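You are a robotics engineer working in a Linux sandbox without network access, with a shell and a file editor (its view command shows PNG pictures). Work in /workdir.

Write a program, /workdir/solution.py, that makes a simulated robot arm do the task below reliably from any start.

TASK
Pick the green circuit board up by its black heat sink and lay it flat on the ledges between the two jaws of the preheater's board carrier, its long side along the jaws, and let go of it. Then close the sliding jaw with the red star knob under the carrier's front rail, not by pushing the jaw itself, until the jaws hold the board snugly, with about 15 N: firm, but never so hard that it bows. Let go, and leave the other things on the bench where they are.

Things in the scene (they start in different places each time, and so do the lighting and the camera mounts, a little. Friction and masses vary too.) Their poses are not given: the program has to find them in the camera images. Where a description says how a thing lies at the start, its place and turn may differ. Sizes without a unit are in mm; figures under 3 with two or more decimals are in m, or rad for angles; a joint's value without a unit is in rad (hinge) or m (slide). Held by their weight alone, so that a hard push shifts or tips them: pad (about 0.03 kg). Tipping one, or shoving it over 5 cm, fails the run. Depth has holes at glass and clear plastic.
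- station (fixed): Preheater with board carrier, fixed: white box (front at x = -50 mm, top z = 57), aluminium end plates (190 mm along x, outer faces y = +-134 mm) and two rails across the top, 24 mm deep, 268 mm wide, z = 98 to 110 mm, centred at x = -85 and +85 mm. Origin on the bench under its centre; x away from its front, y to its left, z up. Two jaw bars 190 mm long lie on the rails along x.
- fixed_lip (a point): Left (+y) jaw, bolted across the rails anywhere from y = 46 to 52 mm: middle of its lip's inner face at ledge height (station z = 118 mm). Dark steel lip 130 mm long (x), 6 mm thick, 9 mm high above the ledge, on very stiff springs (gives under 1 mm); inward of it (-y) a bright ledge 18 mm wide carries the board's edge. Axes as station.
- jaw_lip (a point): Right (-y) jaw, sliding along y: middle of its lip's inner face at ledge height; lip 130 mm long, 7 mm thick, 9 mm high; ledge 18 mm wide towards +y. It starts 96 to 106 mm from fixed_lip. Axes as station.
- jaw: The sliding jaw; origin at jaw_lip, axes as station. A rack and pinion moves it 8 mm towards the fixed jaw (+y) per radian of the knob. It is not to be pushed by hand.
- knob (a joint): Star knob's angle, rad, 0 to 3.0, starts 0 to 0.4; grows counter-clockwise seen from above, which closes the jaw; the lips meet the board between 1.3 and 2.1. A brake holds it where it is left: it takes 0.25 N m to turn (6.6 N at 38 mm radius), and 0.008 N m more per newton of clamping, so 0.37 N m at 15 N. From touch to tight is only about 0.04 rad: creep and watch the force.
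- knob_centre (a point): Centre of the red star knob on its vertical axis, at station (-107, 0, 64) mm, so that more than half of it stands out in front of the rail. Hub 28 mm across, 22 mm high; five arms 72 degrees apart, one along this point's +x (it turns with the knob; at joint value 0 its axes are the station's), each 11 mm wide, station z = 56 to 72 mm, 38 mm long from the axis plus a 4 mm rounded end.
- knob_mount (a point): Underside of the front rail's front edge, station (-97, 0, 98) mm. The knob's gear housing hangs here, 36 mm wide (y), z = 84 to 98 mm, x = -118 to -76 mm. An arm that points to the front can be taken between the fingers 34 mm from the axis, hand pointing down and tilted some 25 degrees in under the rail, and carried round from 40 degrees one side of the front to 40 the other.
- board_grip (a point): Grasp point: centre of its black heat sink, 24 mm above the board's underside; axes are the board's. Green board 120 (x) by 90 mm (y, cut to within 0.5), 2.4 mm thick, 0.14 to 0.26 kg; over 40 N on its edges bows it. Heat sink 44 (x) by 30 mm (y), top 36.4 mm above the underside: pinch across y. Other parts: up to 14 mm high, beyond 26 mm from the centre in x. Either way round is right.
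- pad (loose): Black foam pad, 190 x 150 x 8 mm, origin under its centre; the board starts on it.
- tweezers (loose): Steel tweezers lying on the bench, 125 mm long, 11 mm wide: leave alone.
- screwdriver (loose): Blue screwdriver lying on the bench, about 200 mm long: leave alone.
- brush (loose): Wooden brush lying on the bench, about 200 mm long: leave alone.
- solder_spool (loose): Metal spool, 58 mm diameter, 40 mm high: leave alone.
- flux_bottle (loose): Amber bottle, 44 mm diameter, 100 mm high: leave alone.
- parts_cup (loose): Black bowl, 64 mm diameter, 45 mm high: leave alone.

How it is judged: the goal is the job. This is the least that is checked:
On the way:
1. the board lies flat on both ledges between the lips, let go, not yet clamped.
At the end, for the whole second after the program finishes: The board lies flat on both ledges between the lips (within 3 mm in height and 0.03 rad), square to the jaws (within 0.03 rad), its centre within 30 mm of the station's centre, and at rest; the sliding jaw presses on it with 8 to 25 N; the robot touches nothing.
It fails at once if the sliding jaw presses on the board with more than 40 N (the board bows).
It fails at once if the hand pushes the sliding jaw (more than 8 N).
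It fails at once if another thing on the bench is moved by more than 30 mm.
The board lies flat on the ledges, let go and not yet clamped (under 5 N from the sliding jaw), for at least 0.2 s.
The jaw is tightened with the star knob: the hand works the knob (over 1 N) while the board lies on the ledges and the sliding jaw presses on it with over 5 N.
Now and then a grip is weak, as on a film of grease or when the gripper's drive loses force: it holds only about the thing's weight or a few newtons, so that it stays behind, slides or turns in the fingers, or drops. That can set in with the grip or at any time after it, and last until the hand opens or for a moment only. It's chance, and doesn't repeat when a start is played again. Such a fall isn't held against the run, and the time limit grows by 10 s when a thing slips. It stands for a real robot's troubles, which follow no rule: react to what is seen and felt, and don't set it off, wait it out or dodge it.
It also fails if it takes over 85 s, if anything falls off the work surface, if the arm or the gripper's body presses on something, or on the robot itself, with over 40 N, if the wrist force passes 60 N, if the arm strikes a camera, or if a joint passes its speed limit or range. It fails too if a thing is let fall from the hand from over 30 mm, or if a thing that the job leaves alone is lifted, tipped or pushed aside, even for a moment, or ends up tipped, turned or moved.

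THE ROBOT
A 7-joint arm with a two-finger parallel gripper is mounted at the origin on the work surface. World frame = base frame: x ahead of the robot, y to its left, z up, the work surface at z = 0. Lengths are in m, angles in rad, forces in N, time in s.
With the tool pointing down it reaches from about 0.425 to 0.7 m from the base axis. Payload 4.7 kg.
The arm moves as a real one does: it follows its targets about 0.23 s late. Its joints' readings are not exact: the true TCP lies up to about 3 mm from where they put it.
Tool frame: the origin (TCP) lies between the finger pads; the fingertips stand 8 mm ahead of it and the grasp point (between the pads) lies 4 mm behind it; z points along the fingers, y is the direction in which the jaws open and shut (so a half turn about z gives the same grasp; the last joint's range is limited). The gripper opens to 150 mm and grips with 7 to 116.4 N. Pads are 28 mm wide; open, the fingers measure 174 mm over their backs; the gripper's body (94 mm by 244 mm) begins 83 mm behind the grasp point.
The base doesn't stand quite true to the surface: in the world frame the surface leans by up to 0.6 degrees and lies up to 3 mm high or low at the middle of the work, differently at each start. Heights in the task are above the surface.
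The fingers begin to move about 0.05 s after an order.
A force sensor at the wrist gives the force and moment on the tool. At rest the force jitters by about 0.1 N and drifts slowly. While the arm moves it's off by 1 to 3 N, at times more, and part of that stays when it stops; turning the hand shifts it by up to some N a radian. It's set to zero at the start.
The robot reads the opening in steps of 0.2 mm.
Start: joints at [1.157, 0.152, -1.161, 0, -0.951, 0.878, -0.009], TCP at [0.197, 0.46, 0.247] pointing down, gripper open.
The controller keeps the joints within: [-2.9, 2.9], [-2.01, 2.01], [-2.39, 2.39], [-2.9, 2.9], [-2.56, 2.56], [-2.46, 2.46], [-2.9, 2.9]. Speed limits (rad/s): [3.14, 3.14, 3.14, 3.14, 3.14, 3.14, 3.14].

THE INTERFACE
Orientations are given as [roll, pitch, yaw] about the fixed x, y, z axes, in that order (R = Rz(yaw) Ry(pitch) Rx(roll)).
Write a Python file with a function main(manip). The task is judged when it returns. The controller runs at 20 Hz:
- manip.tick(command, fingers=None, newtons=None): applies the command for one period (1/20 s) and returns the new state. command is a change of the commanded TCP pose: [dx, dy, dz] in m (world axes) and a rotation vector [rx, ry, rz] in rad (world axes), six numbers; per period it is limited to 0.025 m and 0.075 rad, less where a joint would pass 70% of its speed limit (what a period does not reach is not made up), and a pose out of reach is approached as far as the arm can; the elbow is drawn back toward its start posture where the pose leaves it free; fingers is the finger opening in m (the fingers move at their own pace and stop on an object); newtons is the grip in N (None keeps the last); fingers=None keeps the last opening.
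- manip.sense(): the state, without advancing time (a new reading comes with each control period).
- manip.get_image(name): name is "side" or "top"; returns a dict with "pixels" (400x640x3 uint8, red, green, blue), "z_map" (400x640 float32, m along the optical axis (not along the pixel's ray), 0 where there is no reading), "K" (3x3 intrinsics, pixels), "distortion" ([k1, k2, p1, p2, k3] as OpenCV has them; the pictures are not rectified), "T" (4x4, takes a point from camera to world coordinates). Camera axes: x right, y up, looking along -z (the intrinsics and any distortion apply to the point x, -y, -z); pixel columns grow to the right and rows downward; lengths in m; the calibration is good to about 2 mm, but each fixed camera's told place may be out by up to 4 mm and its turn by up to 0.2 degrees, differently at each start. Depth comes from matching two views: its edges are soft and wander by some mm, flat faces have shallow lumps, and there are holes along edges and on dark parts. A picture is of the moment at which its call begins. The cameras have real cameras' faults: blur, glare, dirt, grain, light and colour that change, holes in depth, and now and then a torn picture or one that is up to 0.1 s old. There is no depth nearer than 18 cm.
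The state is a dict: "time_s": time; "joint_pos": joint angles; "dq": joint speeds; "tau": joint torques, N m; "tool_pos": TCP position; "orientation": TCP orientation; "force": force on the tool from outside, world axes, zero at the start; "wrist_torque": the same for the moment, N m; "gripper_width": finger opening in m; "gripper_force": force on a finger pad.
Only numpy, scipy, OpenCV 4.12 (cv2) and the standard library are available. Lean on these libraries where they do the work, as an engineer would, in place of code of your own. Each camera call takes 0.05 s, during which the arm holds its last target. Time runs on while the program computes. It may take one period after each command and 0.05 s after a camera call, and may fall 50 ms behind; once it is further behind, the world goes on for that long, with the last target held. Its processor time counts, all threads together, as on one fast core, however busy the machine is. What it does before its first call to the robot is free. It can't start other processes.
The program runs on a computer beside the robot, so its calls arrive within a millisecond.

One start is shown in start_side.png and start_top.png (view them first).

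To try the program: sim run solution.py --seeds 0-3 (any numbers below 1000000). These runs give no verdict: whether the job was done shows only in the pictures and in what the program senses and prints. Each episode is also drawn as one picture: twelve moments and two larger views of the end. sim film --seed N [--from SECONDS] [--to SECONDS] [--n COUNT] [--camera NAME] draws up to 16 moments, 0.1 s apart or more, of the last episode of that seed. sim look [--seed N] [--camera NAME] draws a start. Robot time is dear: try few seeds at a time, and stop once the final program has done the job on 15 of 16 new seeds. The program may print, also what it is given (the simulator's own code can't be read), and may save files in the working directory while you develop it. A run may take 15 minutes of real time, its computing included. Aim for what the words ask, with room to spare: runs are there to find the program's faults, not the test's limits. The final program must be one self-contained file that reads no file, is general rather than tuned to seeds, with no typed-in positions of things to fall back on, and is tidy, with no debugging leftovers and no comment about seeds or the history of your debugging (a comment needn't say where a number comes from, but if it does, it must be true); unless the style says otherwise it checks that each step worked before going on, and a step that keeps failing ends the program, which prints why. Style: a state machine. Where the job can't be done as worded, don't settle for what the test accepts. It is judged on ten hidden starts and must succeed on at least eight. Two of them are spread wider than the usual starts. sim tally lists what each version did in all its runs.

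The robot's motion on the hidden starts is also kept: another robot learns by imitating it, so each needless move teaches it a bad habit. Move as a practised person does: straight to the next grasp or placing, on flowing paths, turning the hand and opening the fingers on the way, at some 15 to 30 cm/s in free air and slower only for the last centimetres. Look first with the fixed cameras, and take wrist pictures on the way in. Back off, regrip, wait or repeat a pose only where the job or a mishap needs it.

View /workdir/start_side.png

View /workdir/start_top.png

```bash
cd /workdir; ls -la; sim --help; sim run --help; sim film --help; sim look --help; nproc; python3 -V
```

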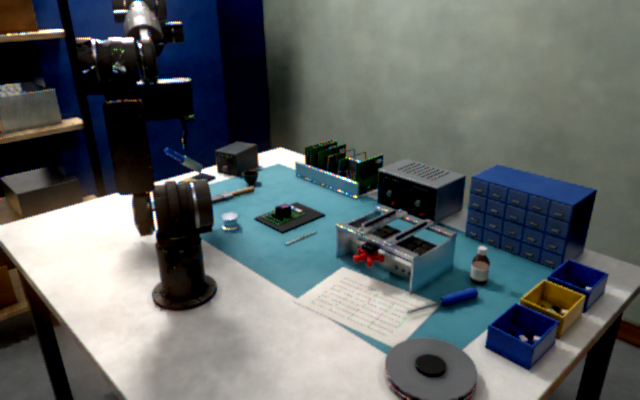

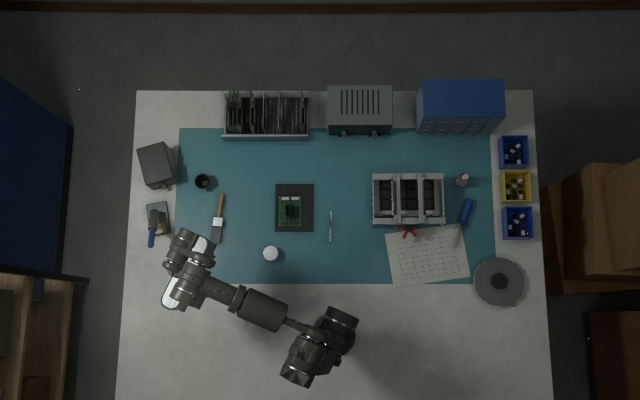

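```text
total 556
drwxr-xr-x  3 agent agent   4096 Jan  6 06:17 .
drwxr-xr-x 23 root  root    4096 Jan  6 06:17 ..
drwxr-xr-x  2 agent agent   4096 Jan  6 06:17 pics
-rw-r--r--  1 agent agent 306681 Jan  1  1970 start_side.png
-rw-r--r--  1 agent agent 247663 Jan  1  1970 start_top.png
usage: sim [-h] {run,look,film,tally} ...

positional arguments:
  {run,look,film,tally}

options:
  -h, --help            show this help message and exit
usage: sim run [-h] [--seeds SEEDS] [--film] program

positional arguments:
  program

options:
  -h, --help     show this help message and exit
  --seeds SEEDS
  --film
usage: sim film [-h] [--seed SEED] [--from START] [--to STOP] [--n N]
                [--camera CAMERA]

options:
  -h, --help       show this help message and exit
  --seed SEED
  --from START
  --to STOP
  --n N
  --camera CAMERA
usage: sim look [-h] [--seed SEED] [--camera CAMERA]

options:
  -h, --help       show this help message and exit
  --seed SEED
  --camera CAMERA
4
Python 3.13.15
```

```bash
cd /workdir; mkdir -p data; cat > cap.py <<'E'
import numpy as np, pickle, time, os
def main(m):
    s=m.sense(); print(s)
    d={'s':s,'top':[],'side':[]}
    for i in range(6):
        for n in ('top','side'):
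            d[n].append(m.get_image(n))
    for n in ('top','side'):
        print(n,d[n][0]['K'],d[n][0]['distortion'],d[n][0]['T'])
    k=len(os.listdir('data'))
    pickle.dump(d,open(f'data/c{k}.pkl','wb'))
    print(k, m.sense()['time_s'])
E
sim run cap.py --seeds 0-3; ls data pics; sim tally; python3 -c "import matplotlib; print('mpl')"; pip list 2>/dev/null
```

```text
seed 0: ran (1.9 s)
  peaks (forces smoothed over 0.04 s; joint_speed as a share of its limit): {'wrist_N': 0.08, 'joint_speed': 0.0}
  printed:
    {'time_s': 0.0, 'joint_pos': array([ 1.15710091,  0.15836409, -1.16092069,  0.00443094, -0.95610924,
            0.87951313, -0.00929906]), 'dq': array([-0.00251318, -0.00049465,  0.00018843, -0.0006148 ,  0.00100991,
            0.00352023,  0.0003504 ]), 'tau': array([-6.69239652e-02, -2.88136351e+01,  3.46113519e+01, -8.94055423e-01,
            2.80876355e+00,  1.50907636e-01,  3.97896019e-03]), 'tool_pos': array([0.19391285, 0.45795136, 0.24260331]), 'orientation': array([ 3.13717713, -0.01327152, -1.97403209]), 'force': array([0., 0., 0.]), 'wrist_torque': array([-0.00366232, -0.00236893, -0.00550872]), 'gripper_force': 0.0, 'gripper_width': 0.149991}
    top [[600.5   0.  332.1]
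     [  0.  600.5 203.9]
     [  0.    0.    1. ]] [0.0734 0.     0.     0.     0.    ] [[-0.00586971  0.98174353 -0.19011887  0.06421251]
     [-0.99996721 -0.00682331 -0.00436159 -0.01816612]
     [-0.00557921  0.19008703  0.98175139  2.29778333]
     [ 0.          0.          0.          1.        ]]
    side [[510.05555556   0.         319.05555556]
     [  0.         509.41111111 204.96666667]
     [  0.           0.           1.        ]] [0. 0. 0. 0. 0.] [[ 0.74307146  0.26153588 -0.61599009 -0.47996948]
     [-0.66918347  0.29889974 -0.68033259 -1.08510716]
     [ 0.0061879   0.91774611  0.39711935  0.72376538]
     [ 0.          0.          0.          1.        ]]
    2 0.6
seed 1: ran (1.9 s)
  peaks (forces smoothed over 0.04 s; joint_speed as a share of its limit): {'wrist_N': 4.35, 'joint_speed': 0.01}
  printed:
    {'time_s': 0.0, 'joint_pos': array([ 1.16228584,  0.15906374, -1.17169598,  0.00447198, -0.9563677 ,
            0.87438134, -0.0092853 ]), 'dq': array([ 0.00035015, -0.01037731,  0.02982393,  0.00254199,  0.00861087,
            0.04877118,  0.00044238]), 'tau': array([-2.47454210e-01, -2.84551228e+01,  2.28468532e+01, -9.09676266e-01,
            2.81189441e+00,  7.63069755e-03,  4.06800593e-03]), 'tool_pos': array([0.19074667, 0.45717778, 0.23743867]), 'orientation': array([ 3.13706329, -0.01987241, -1.96887009]), 'force': array([0., 0., 0.]), 'wrist_torque': array([ 0.00543606, -0.01243745,  0.00367975]), 'gripper_force': 0.0, 'gripper_width': 0.149991}
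    top [[600.5   0.  332.1]
     [  0.  600.5 203.9]
     [  0.    0.    1. ]] [0.0734 0.     0.     0.     0.    ] [[-1.99268297e-02  9.82409242e-01 -1.85674452e-01  6.79945374e-02]
     [-9.99789911e-01 -2.04718414e-02 -1.01835734e-03  5.71209379e-03]
     [-4.80154159e-03  1.85615151e-01  9.82610788e-01  2.32115735e+00]
     [ 0.00000000e+00  0.00000000e+00  0.00000000e+00  1.00000000e+00]]
    side [[510.05555556   0.         319.05555556]
     [  0.         509.41111111 204.96666667]
     [  0.           0.           1.        ]] [0. 0. 0. 0. 0.] [[ 0.73299896  0.30223655 -0.60939773 -0.47440936]
     [-0.67957608  0.28610438 -0.67551509 -1.06611733]
     [-0.02981399  0.90928398  0.41510694  0.74956056]
     [ 0.          0.          0.          1.        ]]
    3 0.6
seed 2: ran (1.9 s)
  peaks (forces smoothed over 0.04 s; joint_speed as a share of its limit): {'wrist_N': 0.1, 'joint_speed': 0.0}
  printed:
    {'time_s': 0.0, 'joint_pos': array([ 1.1563696 ,  0.15838286, -1.16092885,  0.00442677, -0.95605402,
            0.87874535, -0.00931141]), 'dq': array([ 0.00061154,  0.00085566,  0.00287006, -0.00100759,  0.00036035,
           -0.00014628,  0.00020845]), 'tau': array([-2.03688407e-02, -2.89003081e+01,  3.46155832e+01, -8.88745350e-01,
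            2.75105041e+00,  2.14871257e-03, -7.87844891e-04]), 'tool_pos': array([0.19436695, 0.4580768 , 0.24259143]), 'orientation': array([ 3.13718844, -0.01247549, -1.97475576]), 'force': array([0., 0., 0.]), 'wrist_torque': array([ 0.00136905,  0.00714243, -0.00389004]), 'gripper_force': 0.0, 'gripper_width': 0.149991}
    top [[600.5   0.  332.1]
     [  0.  600.5 203.9]
     [  0.    0.    1. ]] [0.0734 0.     0.     0.     0.    ] [[ 0.01468934  0.98077822 -0.1945721   0.05437299]
     [-0.9998504   0.01618526  0.00610061  0.00625284]
     [ 0.00913255  0.19445338  0.98086925  2.31956758]
     [ 0.          0.          0.          1.        ]]
    side [[510.05555556   0.         319.05555556]
     [  0.         509.41111111 204.96666667]
     [  0.           0.           1.        ]] [0. 0. 0. 0. 0.] [[ 0.73262086  0.27687414 -0.6217776  -0.48619296]
     [-0.68060351  0.3070624  -0.66520038 -1.06908167]
     [ 0.00674774  0.91052369  0.41340183  0.75282105]
     [ 0.          0.          0.          1.        ]]
    0 0.6
seed 3: ran (1.9 s)
  peaks (forces smoothed over 0.04 s; joint_speed as a share of its limit): {'wrist_N': 4.68, 'joint_speed': 0.02}
  printed:
    {'time_s': 0.0, 'joint_pos': array([ 1.15122337,  0.15906135, -1.17173609,  0.00444667, -0.95637174,
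            0.87432623, -0.00932068]), 'dq': array([ 0.0028747 , -0.01124975,  0.02053756,  0.00052159,  0.01668507,
            0.06264334, -0.00025979]), 'tau': array([ 2.61937476e-01, -2.88200236e+01,  2.27748878e+01, -8.49628970e-01,
            2.72845178e+00,  2.50858435e-01,  4.75713743e-03]), 'tool_pos': array([0.19580414, 0.45503897, 0.23742153]), 'orientation': array([ 3.13708726, -0.01985916, -1.9799039 ]), 'force': array([0., 0., 0.]), 'wrist_torque': array([-0.00361793, -0.00502958, -0.0076911 ]), 'gripper_force': 0.0, 'gripper_width': 0.149991}
    top [[600.5   0.  332.1]
     [  0.  600.5 203.9]
     [  0.    0.    1. ]] [0.0734 0.     0.     0.     0.    ] [[ 2.30130405e-02  9.82186157e-01 -1.86495984e-01  4.86927817e-02]
     [-9.99729762e-01  2.19956349e-02 -7.52302224e-03 -1.24858845e-03]
     [-3.28691073e-03  1.86618714e-01  9.82426919e-01  2.31560256e+00]
     [ 0.00000000e+00  0.00000000e+00  0.00000000e+00  1.00000000e+00]]
    side [[510.05555556   0.         319.05555556]
     [  0.         509.41111111 204.96666667]
     [  0.           0.           1.        ]] [0. 0. 0. 0. 0.] [[ 0.73328086  0.25385919 -0.63075723 -0.50763933]
     [-0.67971996  0.29652538 -0.67086025 -1.06119468]
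     [ 0.01673149  0.92066727  0.38998954  0.71148774]
     [ 0.          0.          0.          1.        ]]
    1 0.6
4 run
data:
c0.pkl
c1.pkl
c2.pkl
c3.pkl

pics:
version 1, cap.py: 4 runs, on seeds 0-3; peak wrist force 5 N, highest fall 0 mm, largest shift of a thing to be left alone 0 mm
The program as it stands hasn't run.
Traceback (most recent call last):
  File "<string>", line 1, in <module>
    import matplotlib; print('mpl')
    ^^^^^^^^^^^^^^^^^
ModuleNotFoundError: No module named 'matplotlib'
```

```bash
cd /workdir; cat > v.py <<'E'
import pickle,numpy as np,cv2,sys
def cloud(im):
    K=im['K'];h,w=im['z_map'].shape
    uv=np.stack(np.meshgrid(np.arange(w),np.arange(h)),-1).reshape(-1,1,2).astype(np.float32)
    n=cv2.undistortPoints(uv,K,np.array(im['distortion'],float)).reshape(h,w,2)
    z=im['z_map'];P=np.dstack([n[...,0]*z,-n[...,1]*z,-z]);T=im['T']
    return P@T[:3,:3].T+T[:3,3]
if __name__=='__main__':
  for k in range(4):
    d=pickle.load(open(f'data/c{k}.pkl','rb'))
    rows=[]
    for n,(x0,y0) in (('top',(240,135)),('side',(235,180))):
        im=d[n][0];P=cloud(im)
        c=im['pixels'][y0:y0+130,x0:x0+240,::-1]
        z=P[y0:y0+130,x0:x0+240,2]
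        zc=cv2.applyColorMap(np.clip((z+.01)/.15*255,0,255).astype(np.uint8),cv2.COLORMAP_TURBO);zc[im['z_map'][y0:y0+130,x0:x0+240]==0]=0
        rows.append(cv2.resize(np.hstack([c,zc]),None,fx=4,fy=4,interpolation=cv2.INTER_NEAREST))
    cv2.imwrite(f'v{k}.png',np.vstack(rows))
E
python3 v.py; sim look --seed 0; sim look --seed 5 --camera side; ls pics
```

View /workdir/v2.png

View /workdir/v0.png

```text
picture: /workdir/pics/look_1.png
picture: /workdir/pics/look_2.png
look_1.png
look_2.png
```

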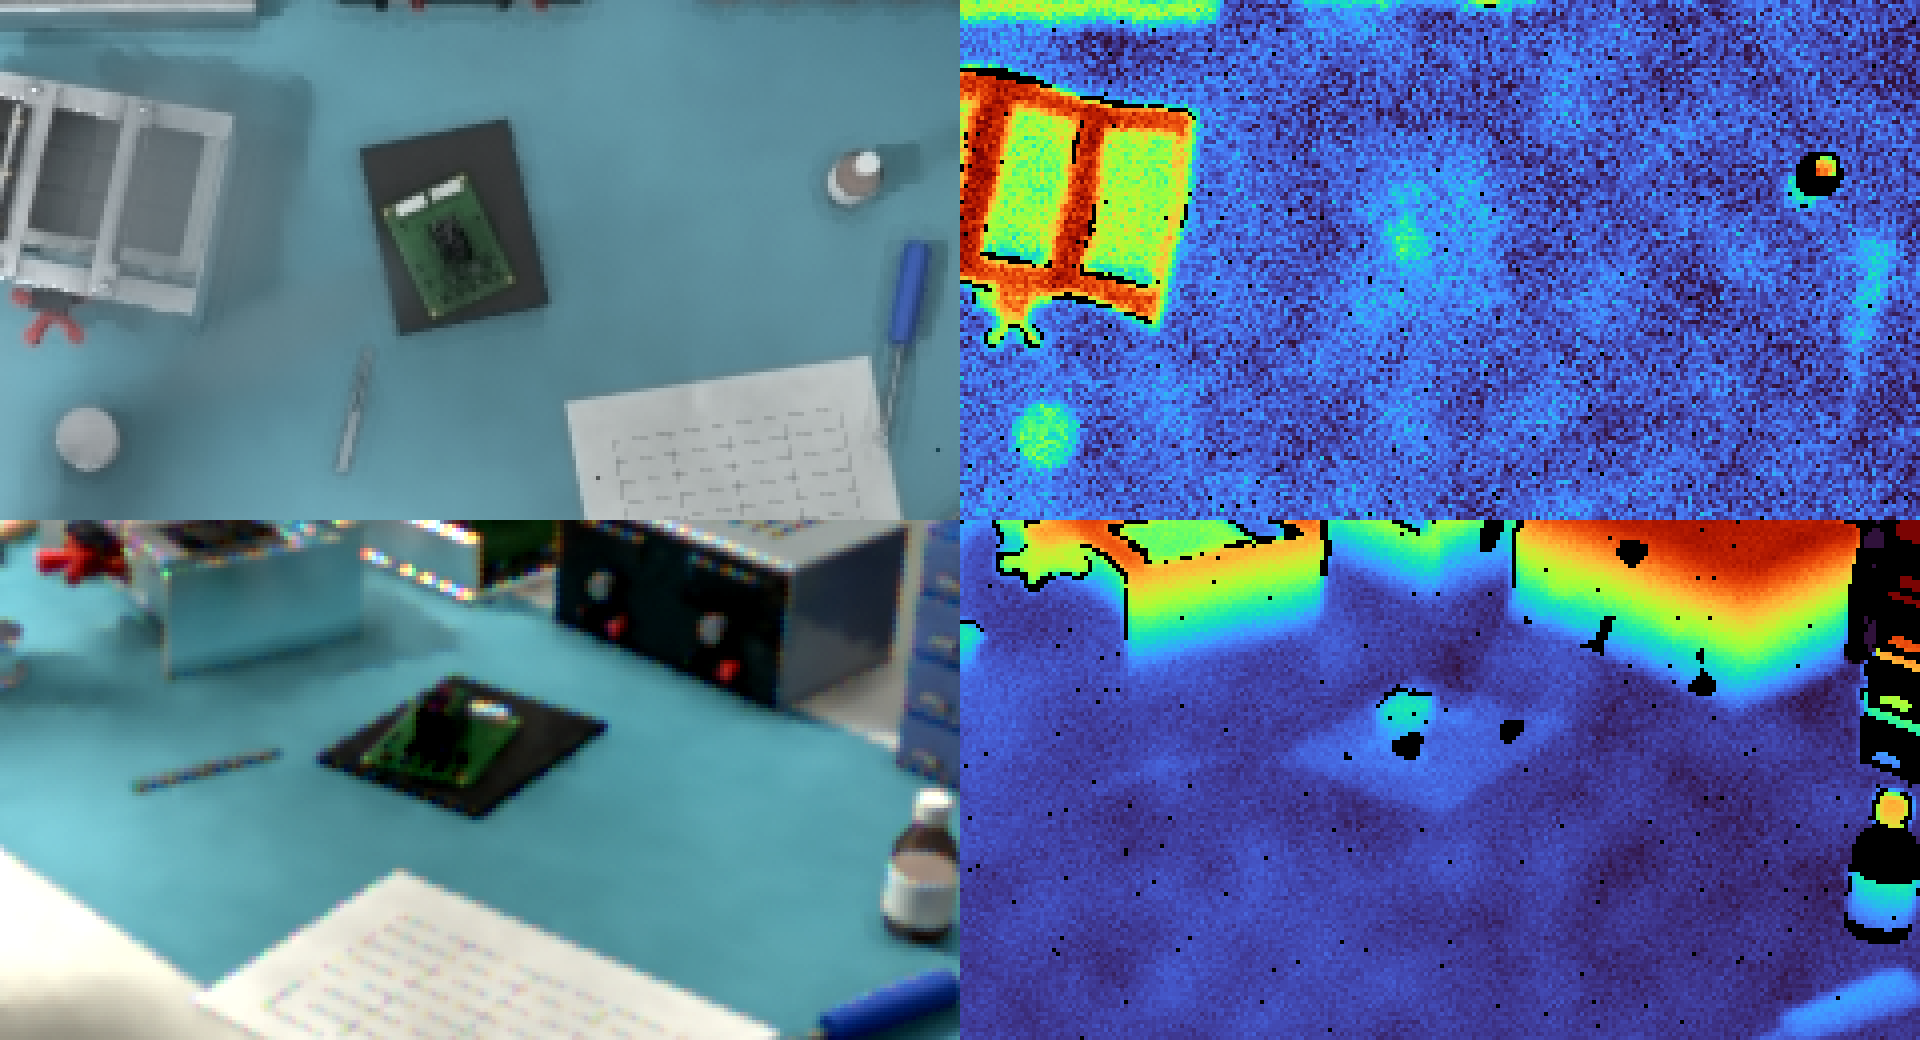

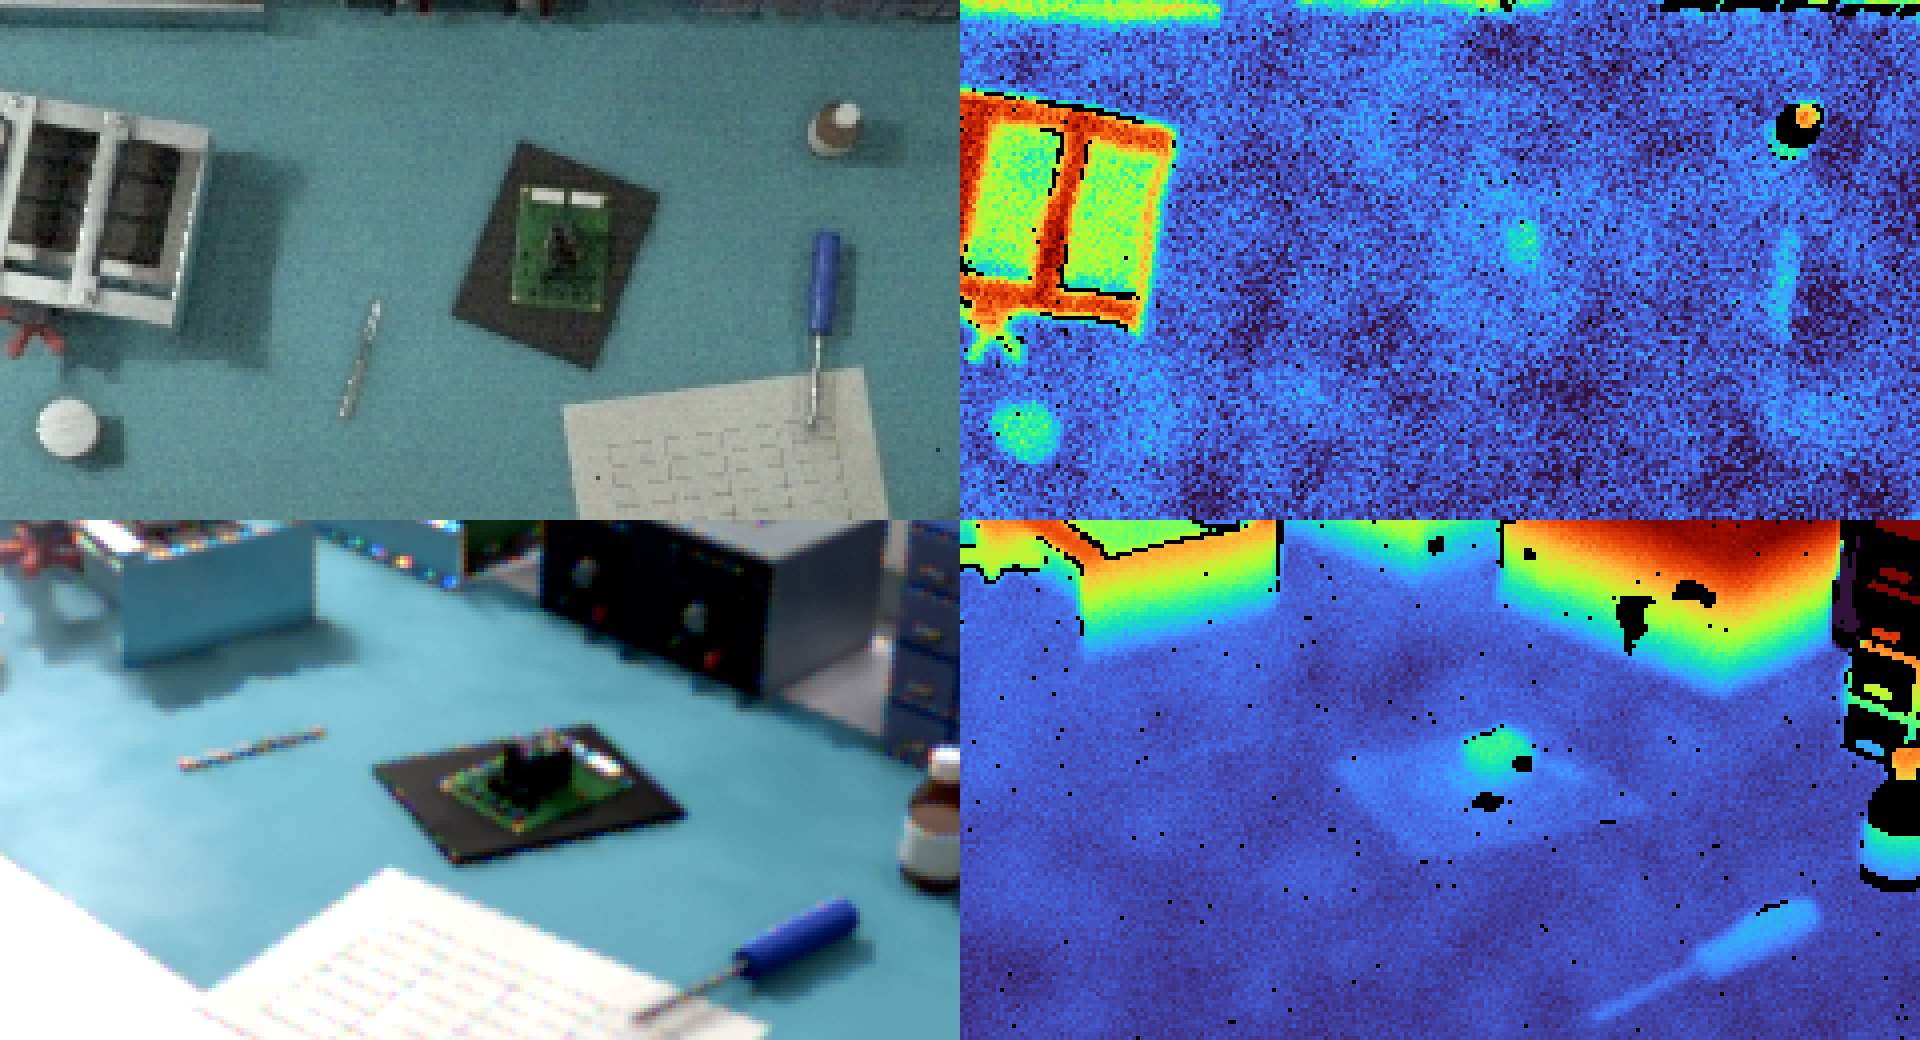

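```bash
cd /workdir; cat > v2.py <<'E'
import pickle,numpy as np,cv2
from v import cloud
rows=[]
for k in range(4):
    d=pickle.load(open(f'data/c{k}.pkl','rb'))
    r=[]
    for n in ('top','side'):
        im=dict(d[n][0]);px=np.mean([i['pixels'] for i in d[n]],0).astype(np.uint8)
        Z=np.array([i['z_map'] for i in d[n]]);
        print(k,n,'temporal sd',np.median(Z.std(0)[Z.min(0)>0]), [np.abs(i['T']-im['T']).max() for i in d[n]][1])
        P=cloud(im)
        m=(P[...,2]>.09)&(P[...,2]<.13)&(P[...,0]>.4)&(P[...,0]<.7)&(abs(P[...,1])<.36)&(im['z_map']>0)
        v,u=np.nonzero(m);u=int(np.median(u));v=int(np.median(v))
        w=55 if n=='top' else 80
        c=px[v-int(w*.75):v+int(w*.75),u-w:u+w,::-1]
        r.append(cv2.resize(c,(880,660),interpolation=cv2.INTER_CUBIC))
    rows.append(np.hstack(r))
cv2.imwrite('a.png',np.vstack(rows[:2]));cv2.imwrite('b.png',np.vstack(rows[2:]))
E
python3 v2.py
```

View /workdir/a.png

View /workdir/b.png

View /workdir/pics/look_1.png

```text
0 top temporal sd 0.0079672 0.0
0 side temporal sd 0.004245002 0.0
1 top temporal sd 0.0078919055 0.0
1 side temporal sd 0.004039115 0.0
2 top temporal sd 0.007821759 0.0
2 side temporal sd 0.0043183295 0.0
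3 top temporal sd 0.007876026 0.0
3 side temporal sd 0.0038768891 0.0
```

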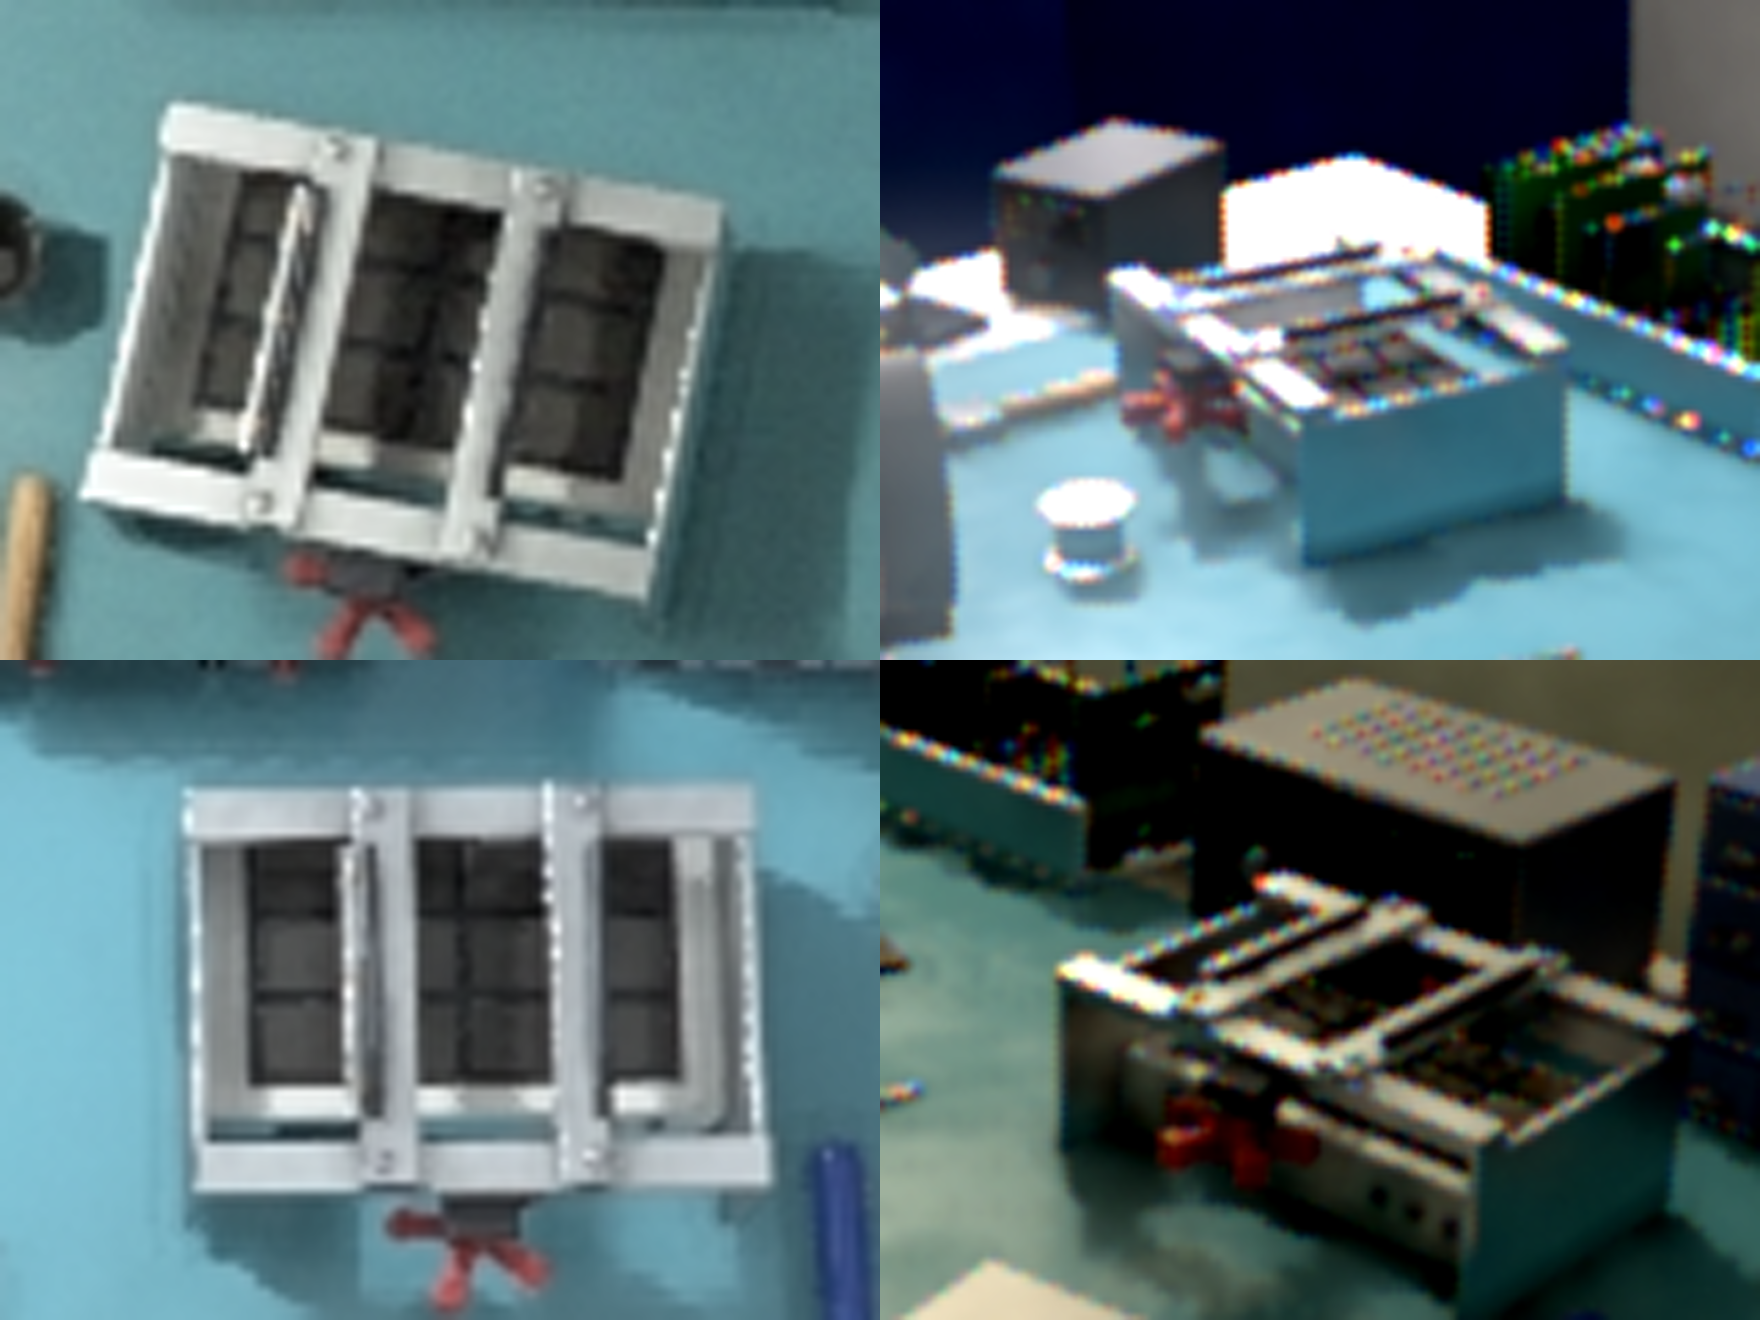

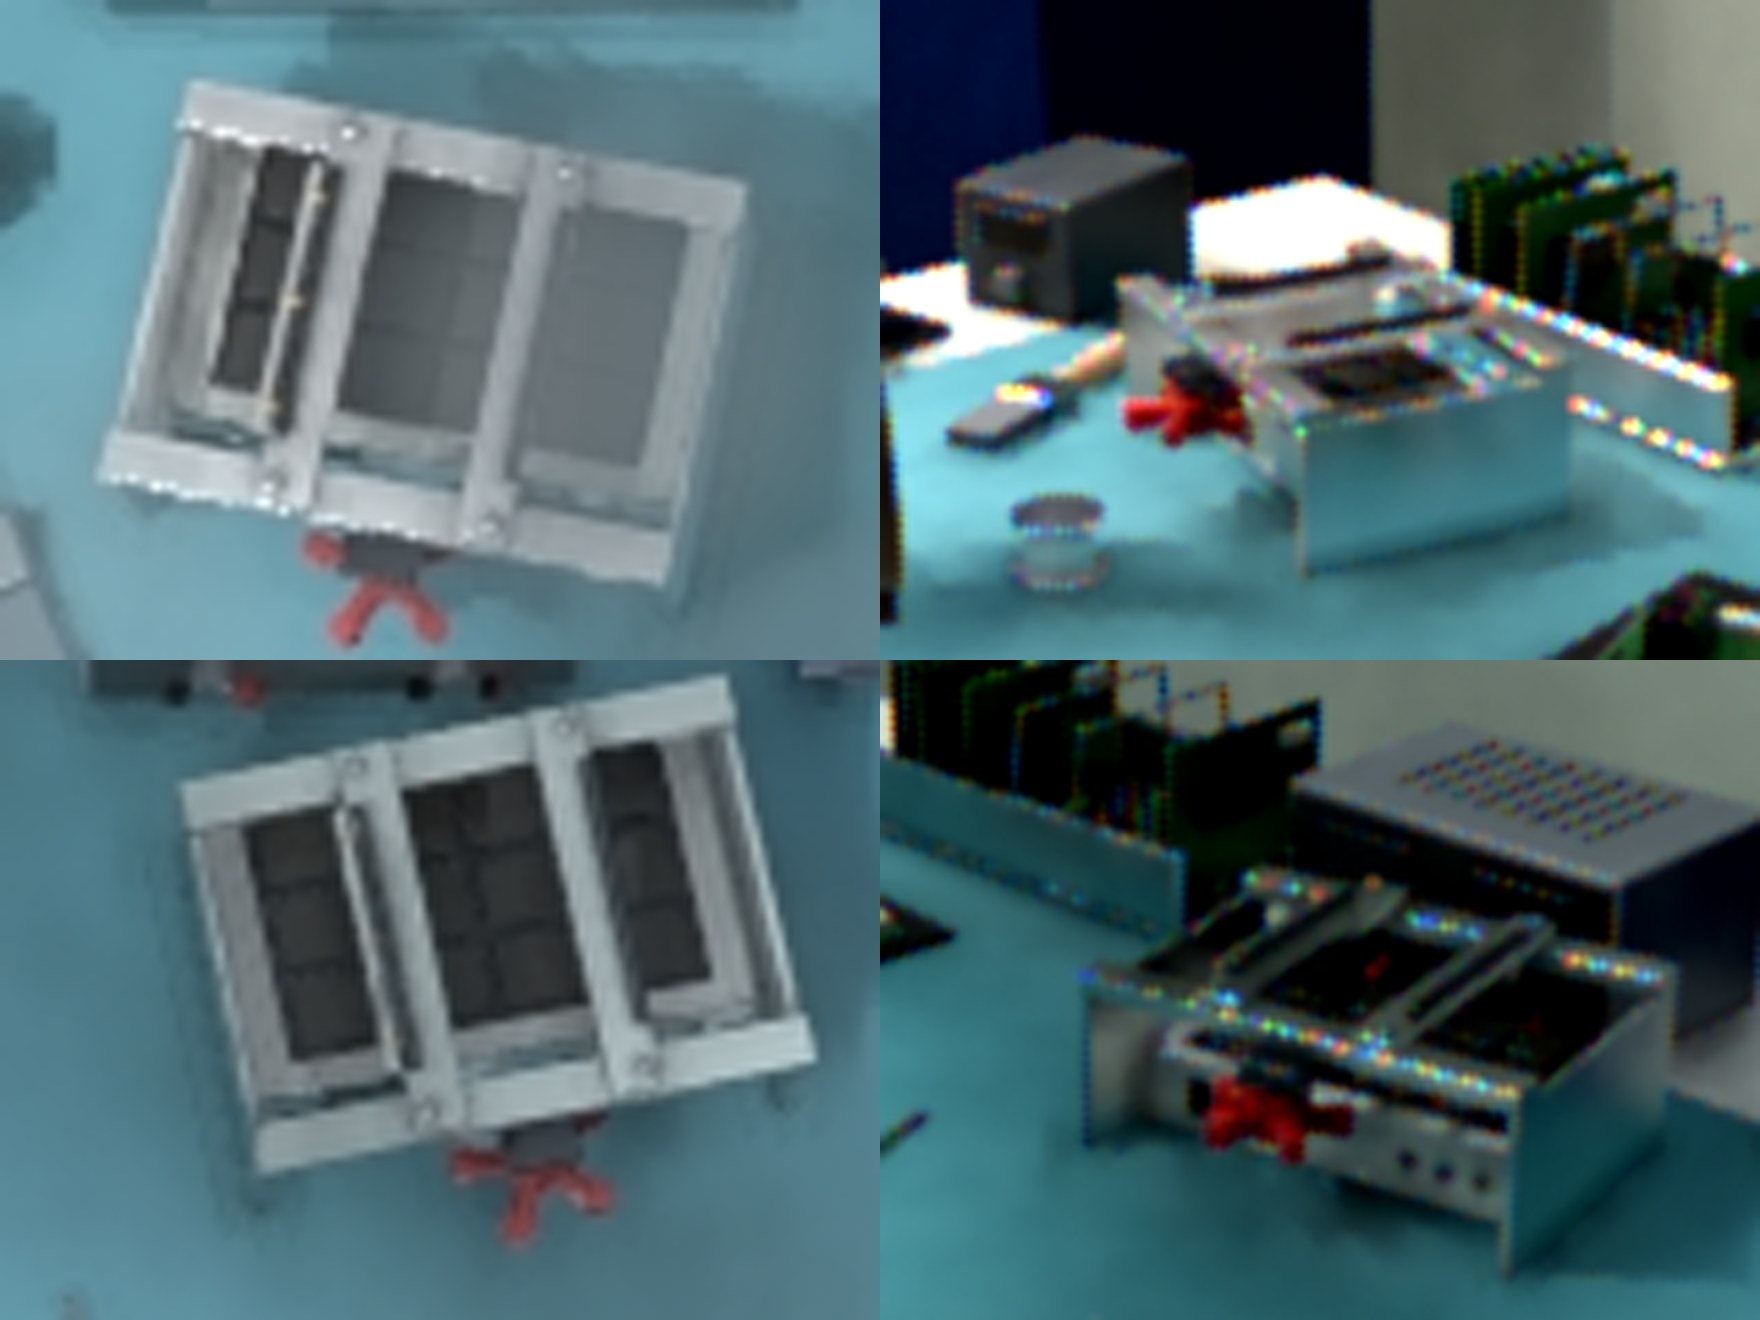

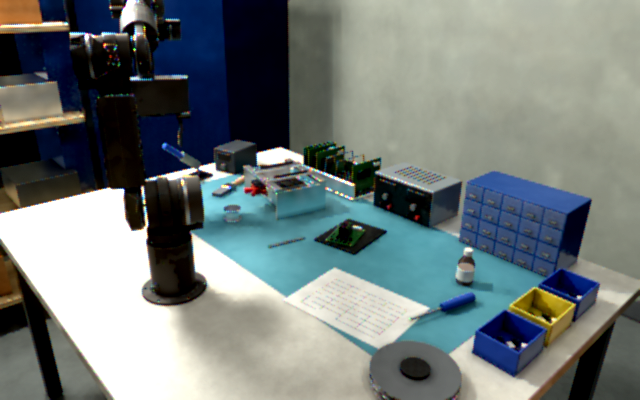

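```bash
cd /workdir; cat > e1.py <<'E'
import numpy as np, pickle
from scipy.spatial.transform import Rotation as Ro
def main(m):
    s=m.sense();L=[];I=[]
    st={'p':s['tool_pos'].copy(),'R':Ro.from_euler('xyz',s['orientation'])}
    def tick(p,R,f=None):
        s=m.tick(np.r_[p-st['p'],(R*st['R'].inv()).as_rotvec()],f);st['p']=p;st['R']=R
        L.append(dict(s,cp=p,cR=R.as_rotvec(),f=f))
    def go(p,R,T,f=None,hold=14):
        p0,R0=st['p'],st['R'];n=int(T*20);p=np.array(p);w=(R*R0.inv()).as_rotvec()
        for i in range(1,n+1):
            u=i/n;u=u*u*(3-2*u);tick(p0+(p-p0)*u,Ro.from_rotvec(w*u)*R0,f)
        for i in range(hold):tick(p,R,f)
        s=L[-1];print(round(s['time_s'],2),'err',(1e3*(s['tool_pos']-p)).round(1),(Ro.from_euler('xyz',s['orientation'])*R.inv()).as_rotvec().round(3),'q',s['joint_pos'].round(2),'F',s['force'].round(2),'M',s['wrist_torque'].round(3),s['gripper_width'])
    def snap(): I.append((m.sense(),[m.get_image('top') for i in range(2)],[m.get_image('side') for i in range(2)]))
    def D(yaw,tilt=0): return Ro.from_euler('z',yaw)*Ro.from_euler('y',-tilt)*Ro.from_euler('xyz',[np.pi,0,np.pi])
    snap()
    go([.52,.1,.26],D(0),2.5,.06);snap()
    go([.52,-.1,.12],D(0.3),1.5);snap()
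    go([.52,-.1,.09],D(0.3),3);snap()
    go([.40,-.2,.10],D(-.7,.43),2,.025);snap()
    go([.40,-.25,.10],D(.7,.43),2);snap()
    go([.40,-.245,.10],D(.7,.43),3)
    go([.37,-.05,.10],D(.7,.43),2);snap()
    go([.37,-.0,.10],D(-.7,.43),2);snap()
    go([.37,-.0,.10],D(0,.1),2);snap()
    go([.42,-.15,.12],D(-.8,0),2,.15);snap()
    pickle.dump((L,I),open('e1.pkl','wb'))
E
sim run e1.py --seeds 0
```

```text
seed 0: stopped at 31.00 s: the program stopped with an error, or used up its computing time (31.0 s)
  peaks (forces smoothed over 0.04 s; joint_speed as a share of its limit): {'wrist_N': 3.76, 'joint_speed': 0.72}
  printed:
    Traceback (most recent call last):
      File "/workdir/e1.py", line 28, in main
        pickle.dump((L,I),open('e1.pkl','wb'))
        ~~~~~~~~~~~^^^^^^^^^^^^^^^^^^^^^^^^^^^
    OSError: [Errno 27] File too large
    3.4 err [2.5 1.6 3.9] [-0.005 -0.012 -0.001] q [ 0.19  0.23 -1.03 -0.01 -0.92  0.94  0.19] F [ 4.15 -4.16  0.01] M [-0.13  -0.086  0.047] 0.060031
    5.8 err [3.5 3.7 4.1] [-0.    -0.014  0.002] q [-0.19  0.24 -1.35  0.   -0.86  0.68 -0.5 ] F [ 3.62 -2.45 -0.03] M [-0.103 -0.074  0.031] 0.060031
    9.7 err [3.  1.6 3.9] [-0.    -0.014 -0.002] q [-0.2   0.26 -1.4   0.   -0.83  0.64 -0.5 ] F [ 3.44 -2.82  0.26] M [-0.102 -0.06   0.042] 0.060031
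    12.6 err [2.9 1.7 3.8] [-0.011 -0.008 -0.004] q [-0.29 -0.4  -2.08 -0.2  -0.84  0.22  0.47] F [ 3.69 -7.35  2.44] M [0.229 0.454 0.034] 0.025085
    15.5 err [2.4 1.1 3.7] [ 0.005 -0.012 -0.004] q [-0.98  0.06 -1.69  0.44 -0.86  0.59 -1.74] F [ 1.82 -1.38  2.31] M [-0.51   0.501 -0.014] 0.025085
    19.4 err [3.1 1.9 3.9] [ 0.006 -0.013 -0.003] q [-0.97  0.05 -1.69  0.45 -0.88  0.57 -1.73] F [ 1.94 -1.49  2.2 ] M [-0.51   0.491 -0.016] 0.025085
    22.1 err [2.6 2.  3.7] [ 0.007 -0.012 -0.003] q [-0.67 -0.4  -2.07  0.44 -1.    0.4  -1.43] F [ 1.69 -0.81  2.59] M [-0.481  0.538  0.009] 0.025085
    25.0 err [ 2.  -0.2  2.9] [-0.008 -0.006  0.05 ] q [ 0.47 -0.49 -2.14 -0.41 -0.99  0.33  1.19] F [ 3.39 -7.39  2.19] M [0.171 0.495 0.019] 0.025085
    27.9 err [ 2.6 -0.4  3.5] [ 0.014 -0.011  0.051] q [-0.04 -0.29 -1.9   0.02 -0.98  0.44 -0.09] F [ 3.97 -3.77  0.7 ] M [-0.155  0.077  0.03 ] 0.025085
    30.8 err [ 2.4 -0.2  3.4] [ 0.006 -0.021  0.049] q [-0.37  0.01 -1.59  0.01 -0.92  0.61  0.39] F [ 3.7  -7.94  0.09] M [-0.283 -0.072  0.079] 0.149991
seed 0 drawn, picture: /workdir/pics/film_5_0.png
1 run
```

View /workdir/pics/film_5_0.png

```bash
cd /workdir; ls -la e1.pkl data; python3 - <<'E'
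import pickle,pickletools
try:
    pickle.load(open('e1.pkl','rb'))
except Exception as e: print(e)
E
```

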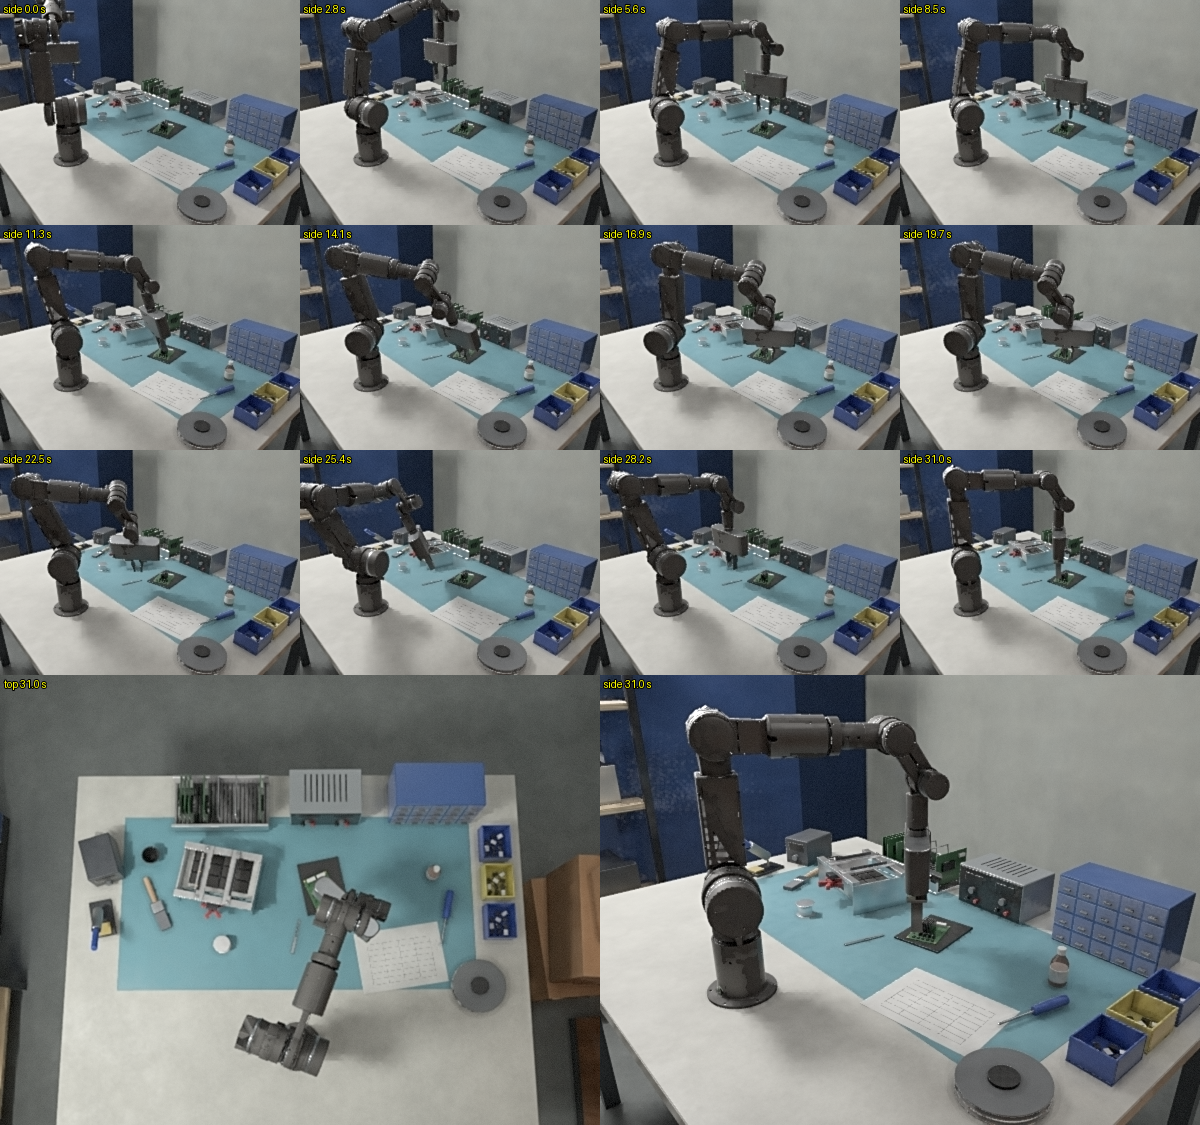

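```text
-rw-r--r-- 1 agent agent 67108864 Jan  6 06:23 e1.pkl

data:
total 84040
drwxr-xr-x 2 agent agent     4096 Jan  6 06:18 .
drwxr-xr-x 4 agent agent     4096 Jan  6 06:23 ..
-rw-r--r-- 1 agent agent 21510166 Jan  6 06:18 c0.pkl
-rw-r--r-- 1 agent agent 21510166 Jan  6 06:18 c1.pkl
-rw-r--r-- 1 agent agent 21510166 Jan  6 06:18 c2.pkl
-rw-r--r-- 1 agent agent 21510166 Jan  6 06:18 c3.pkl
pickle data was truncated
```

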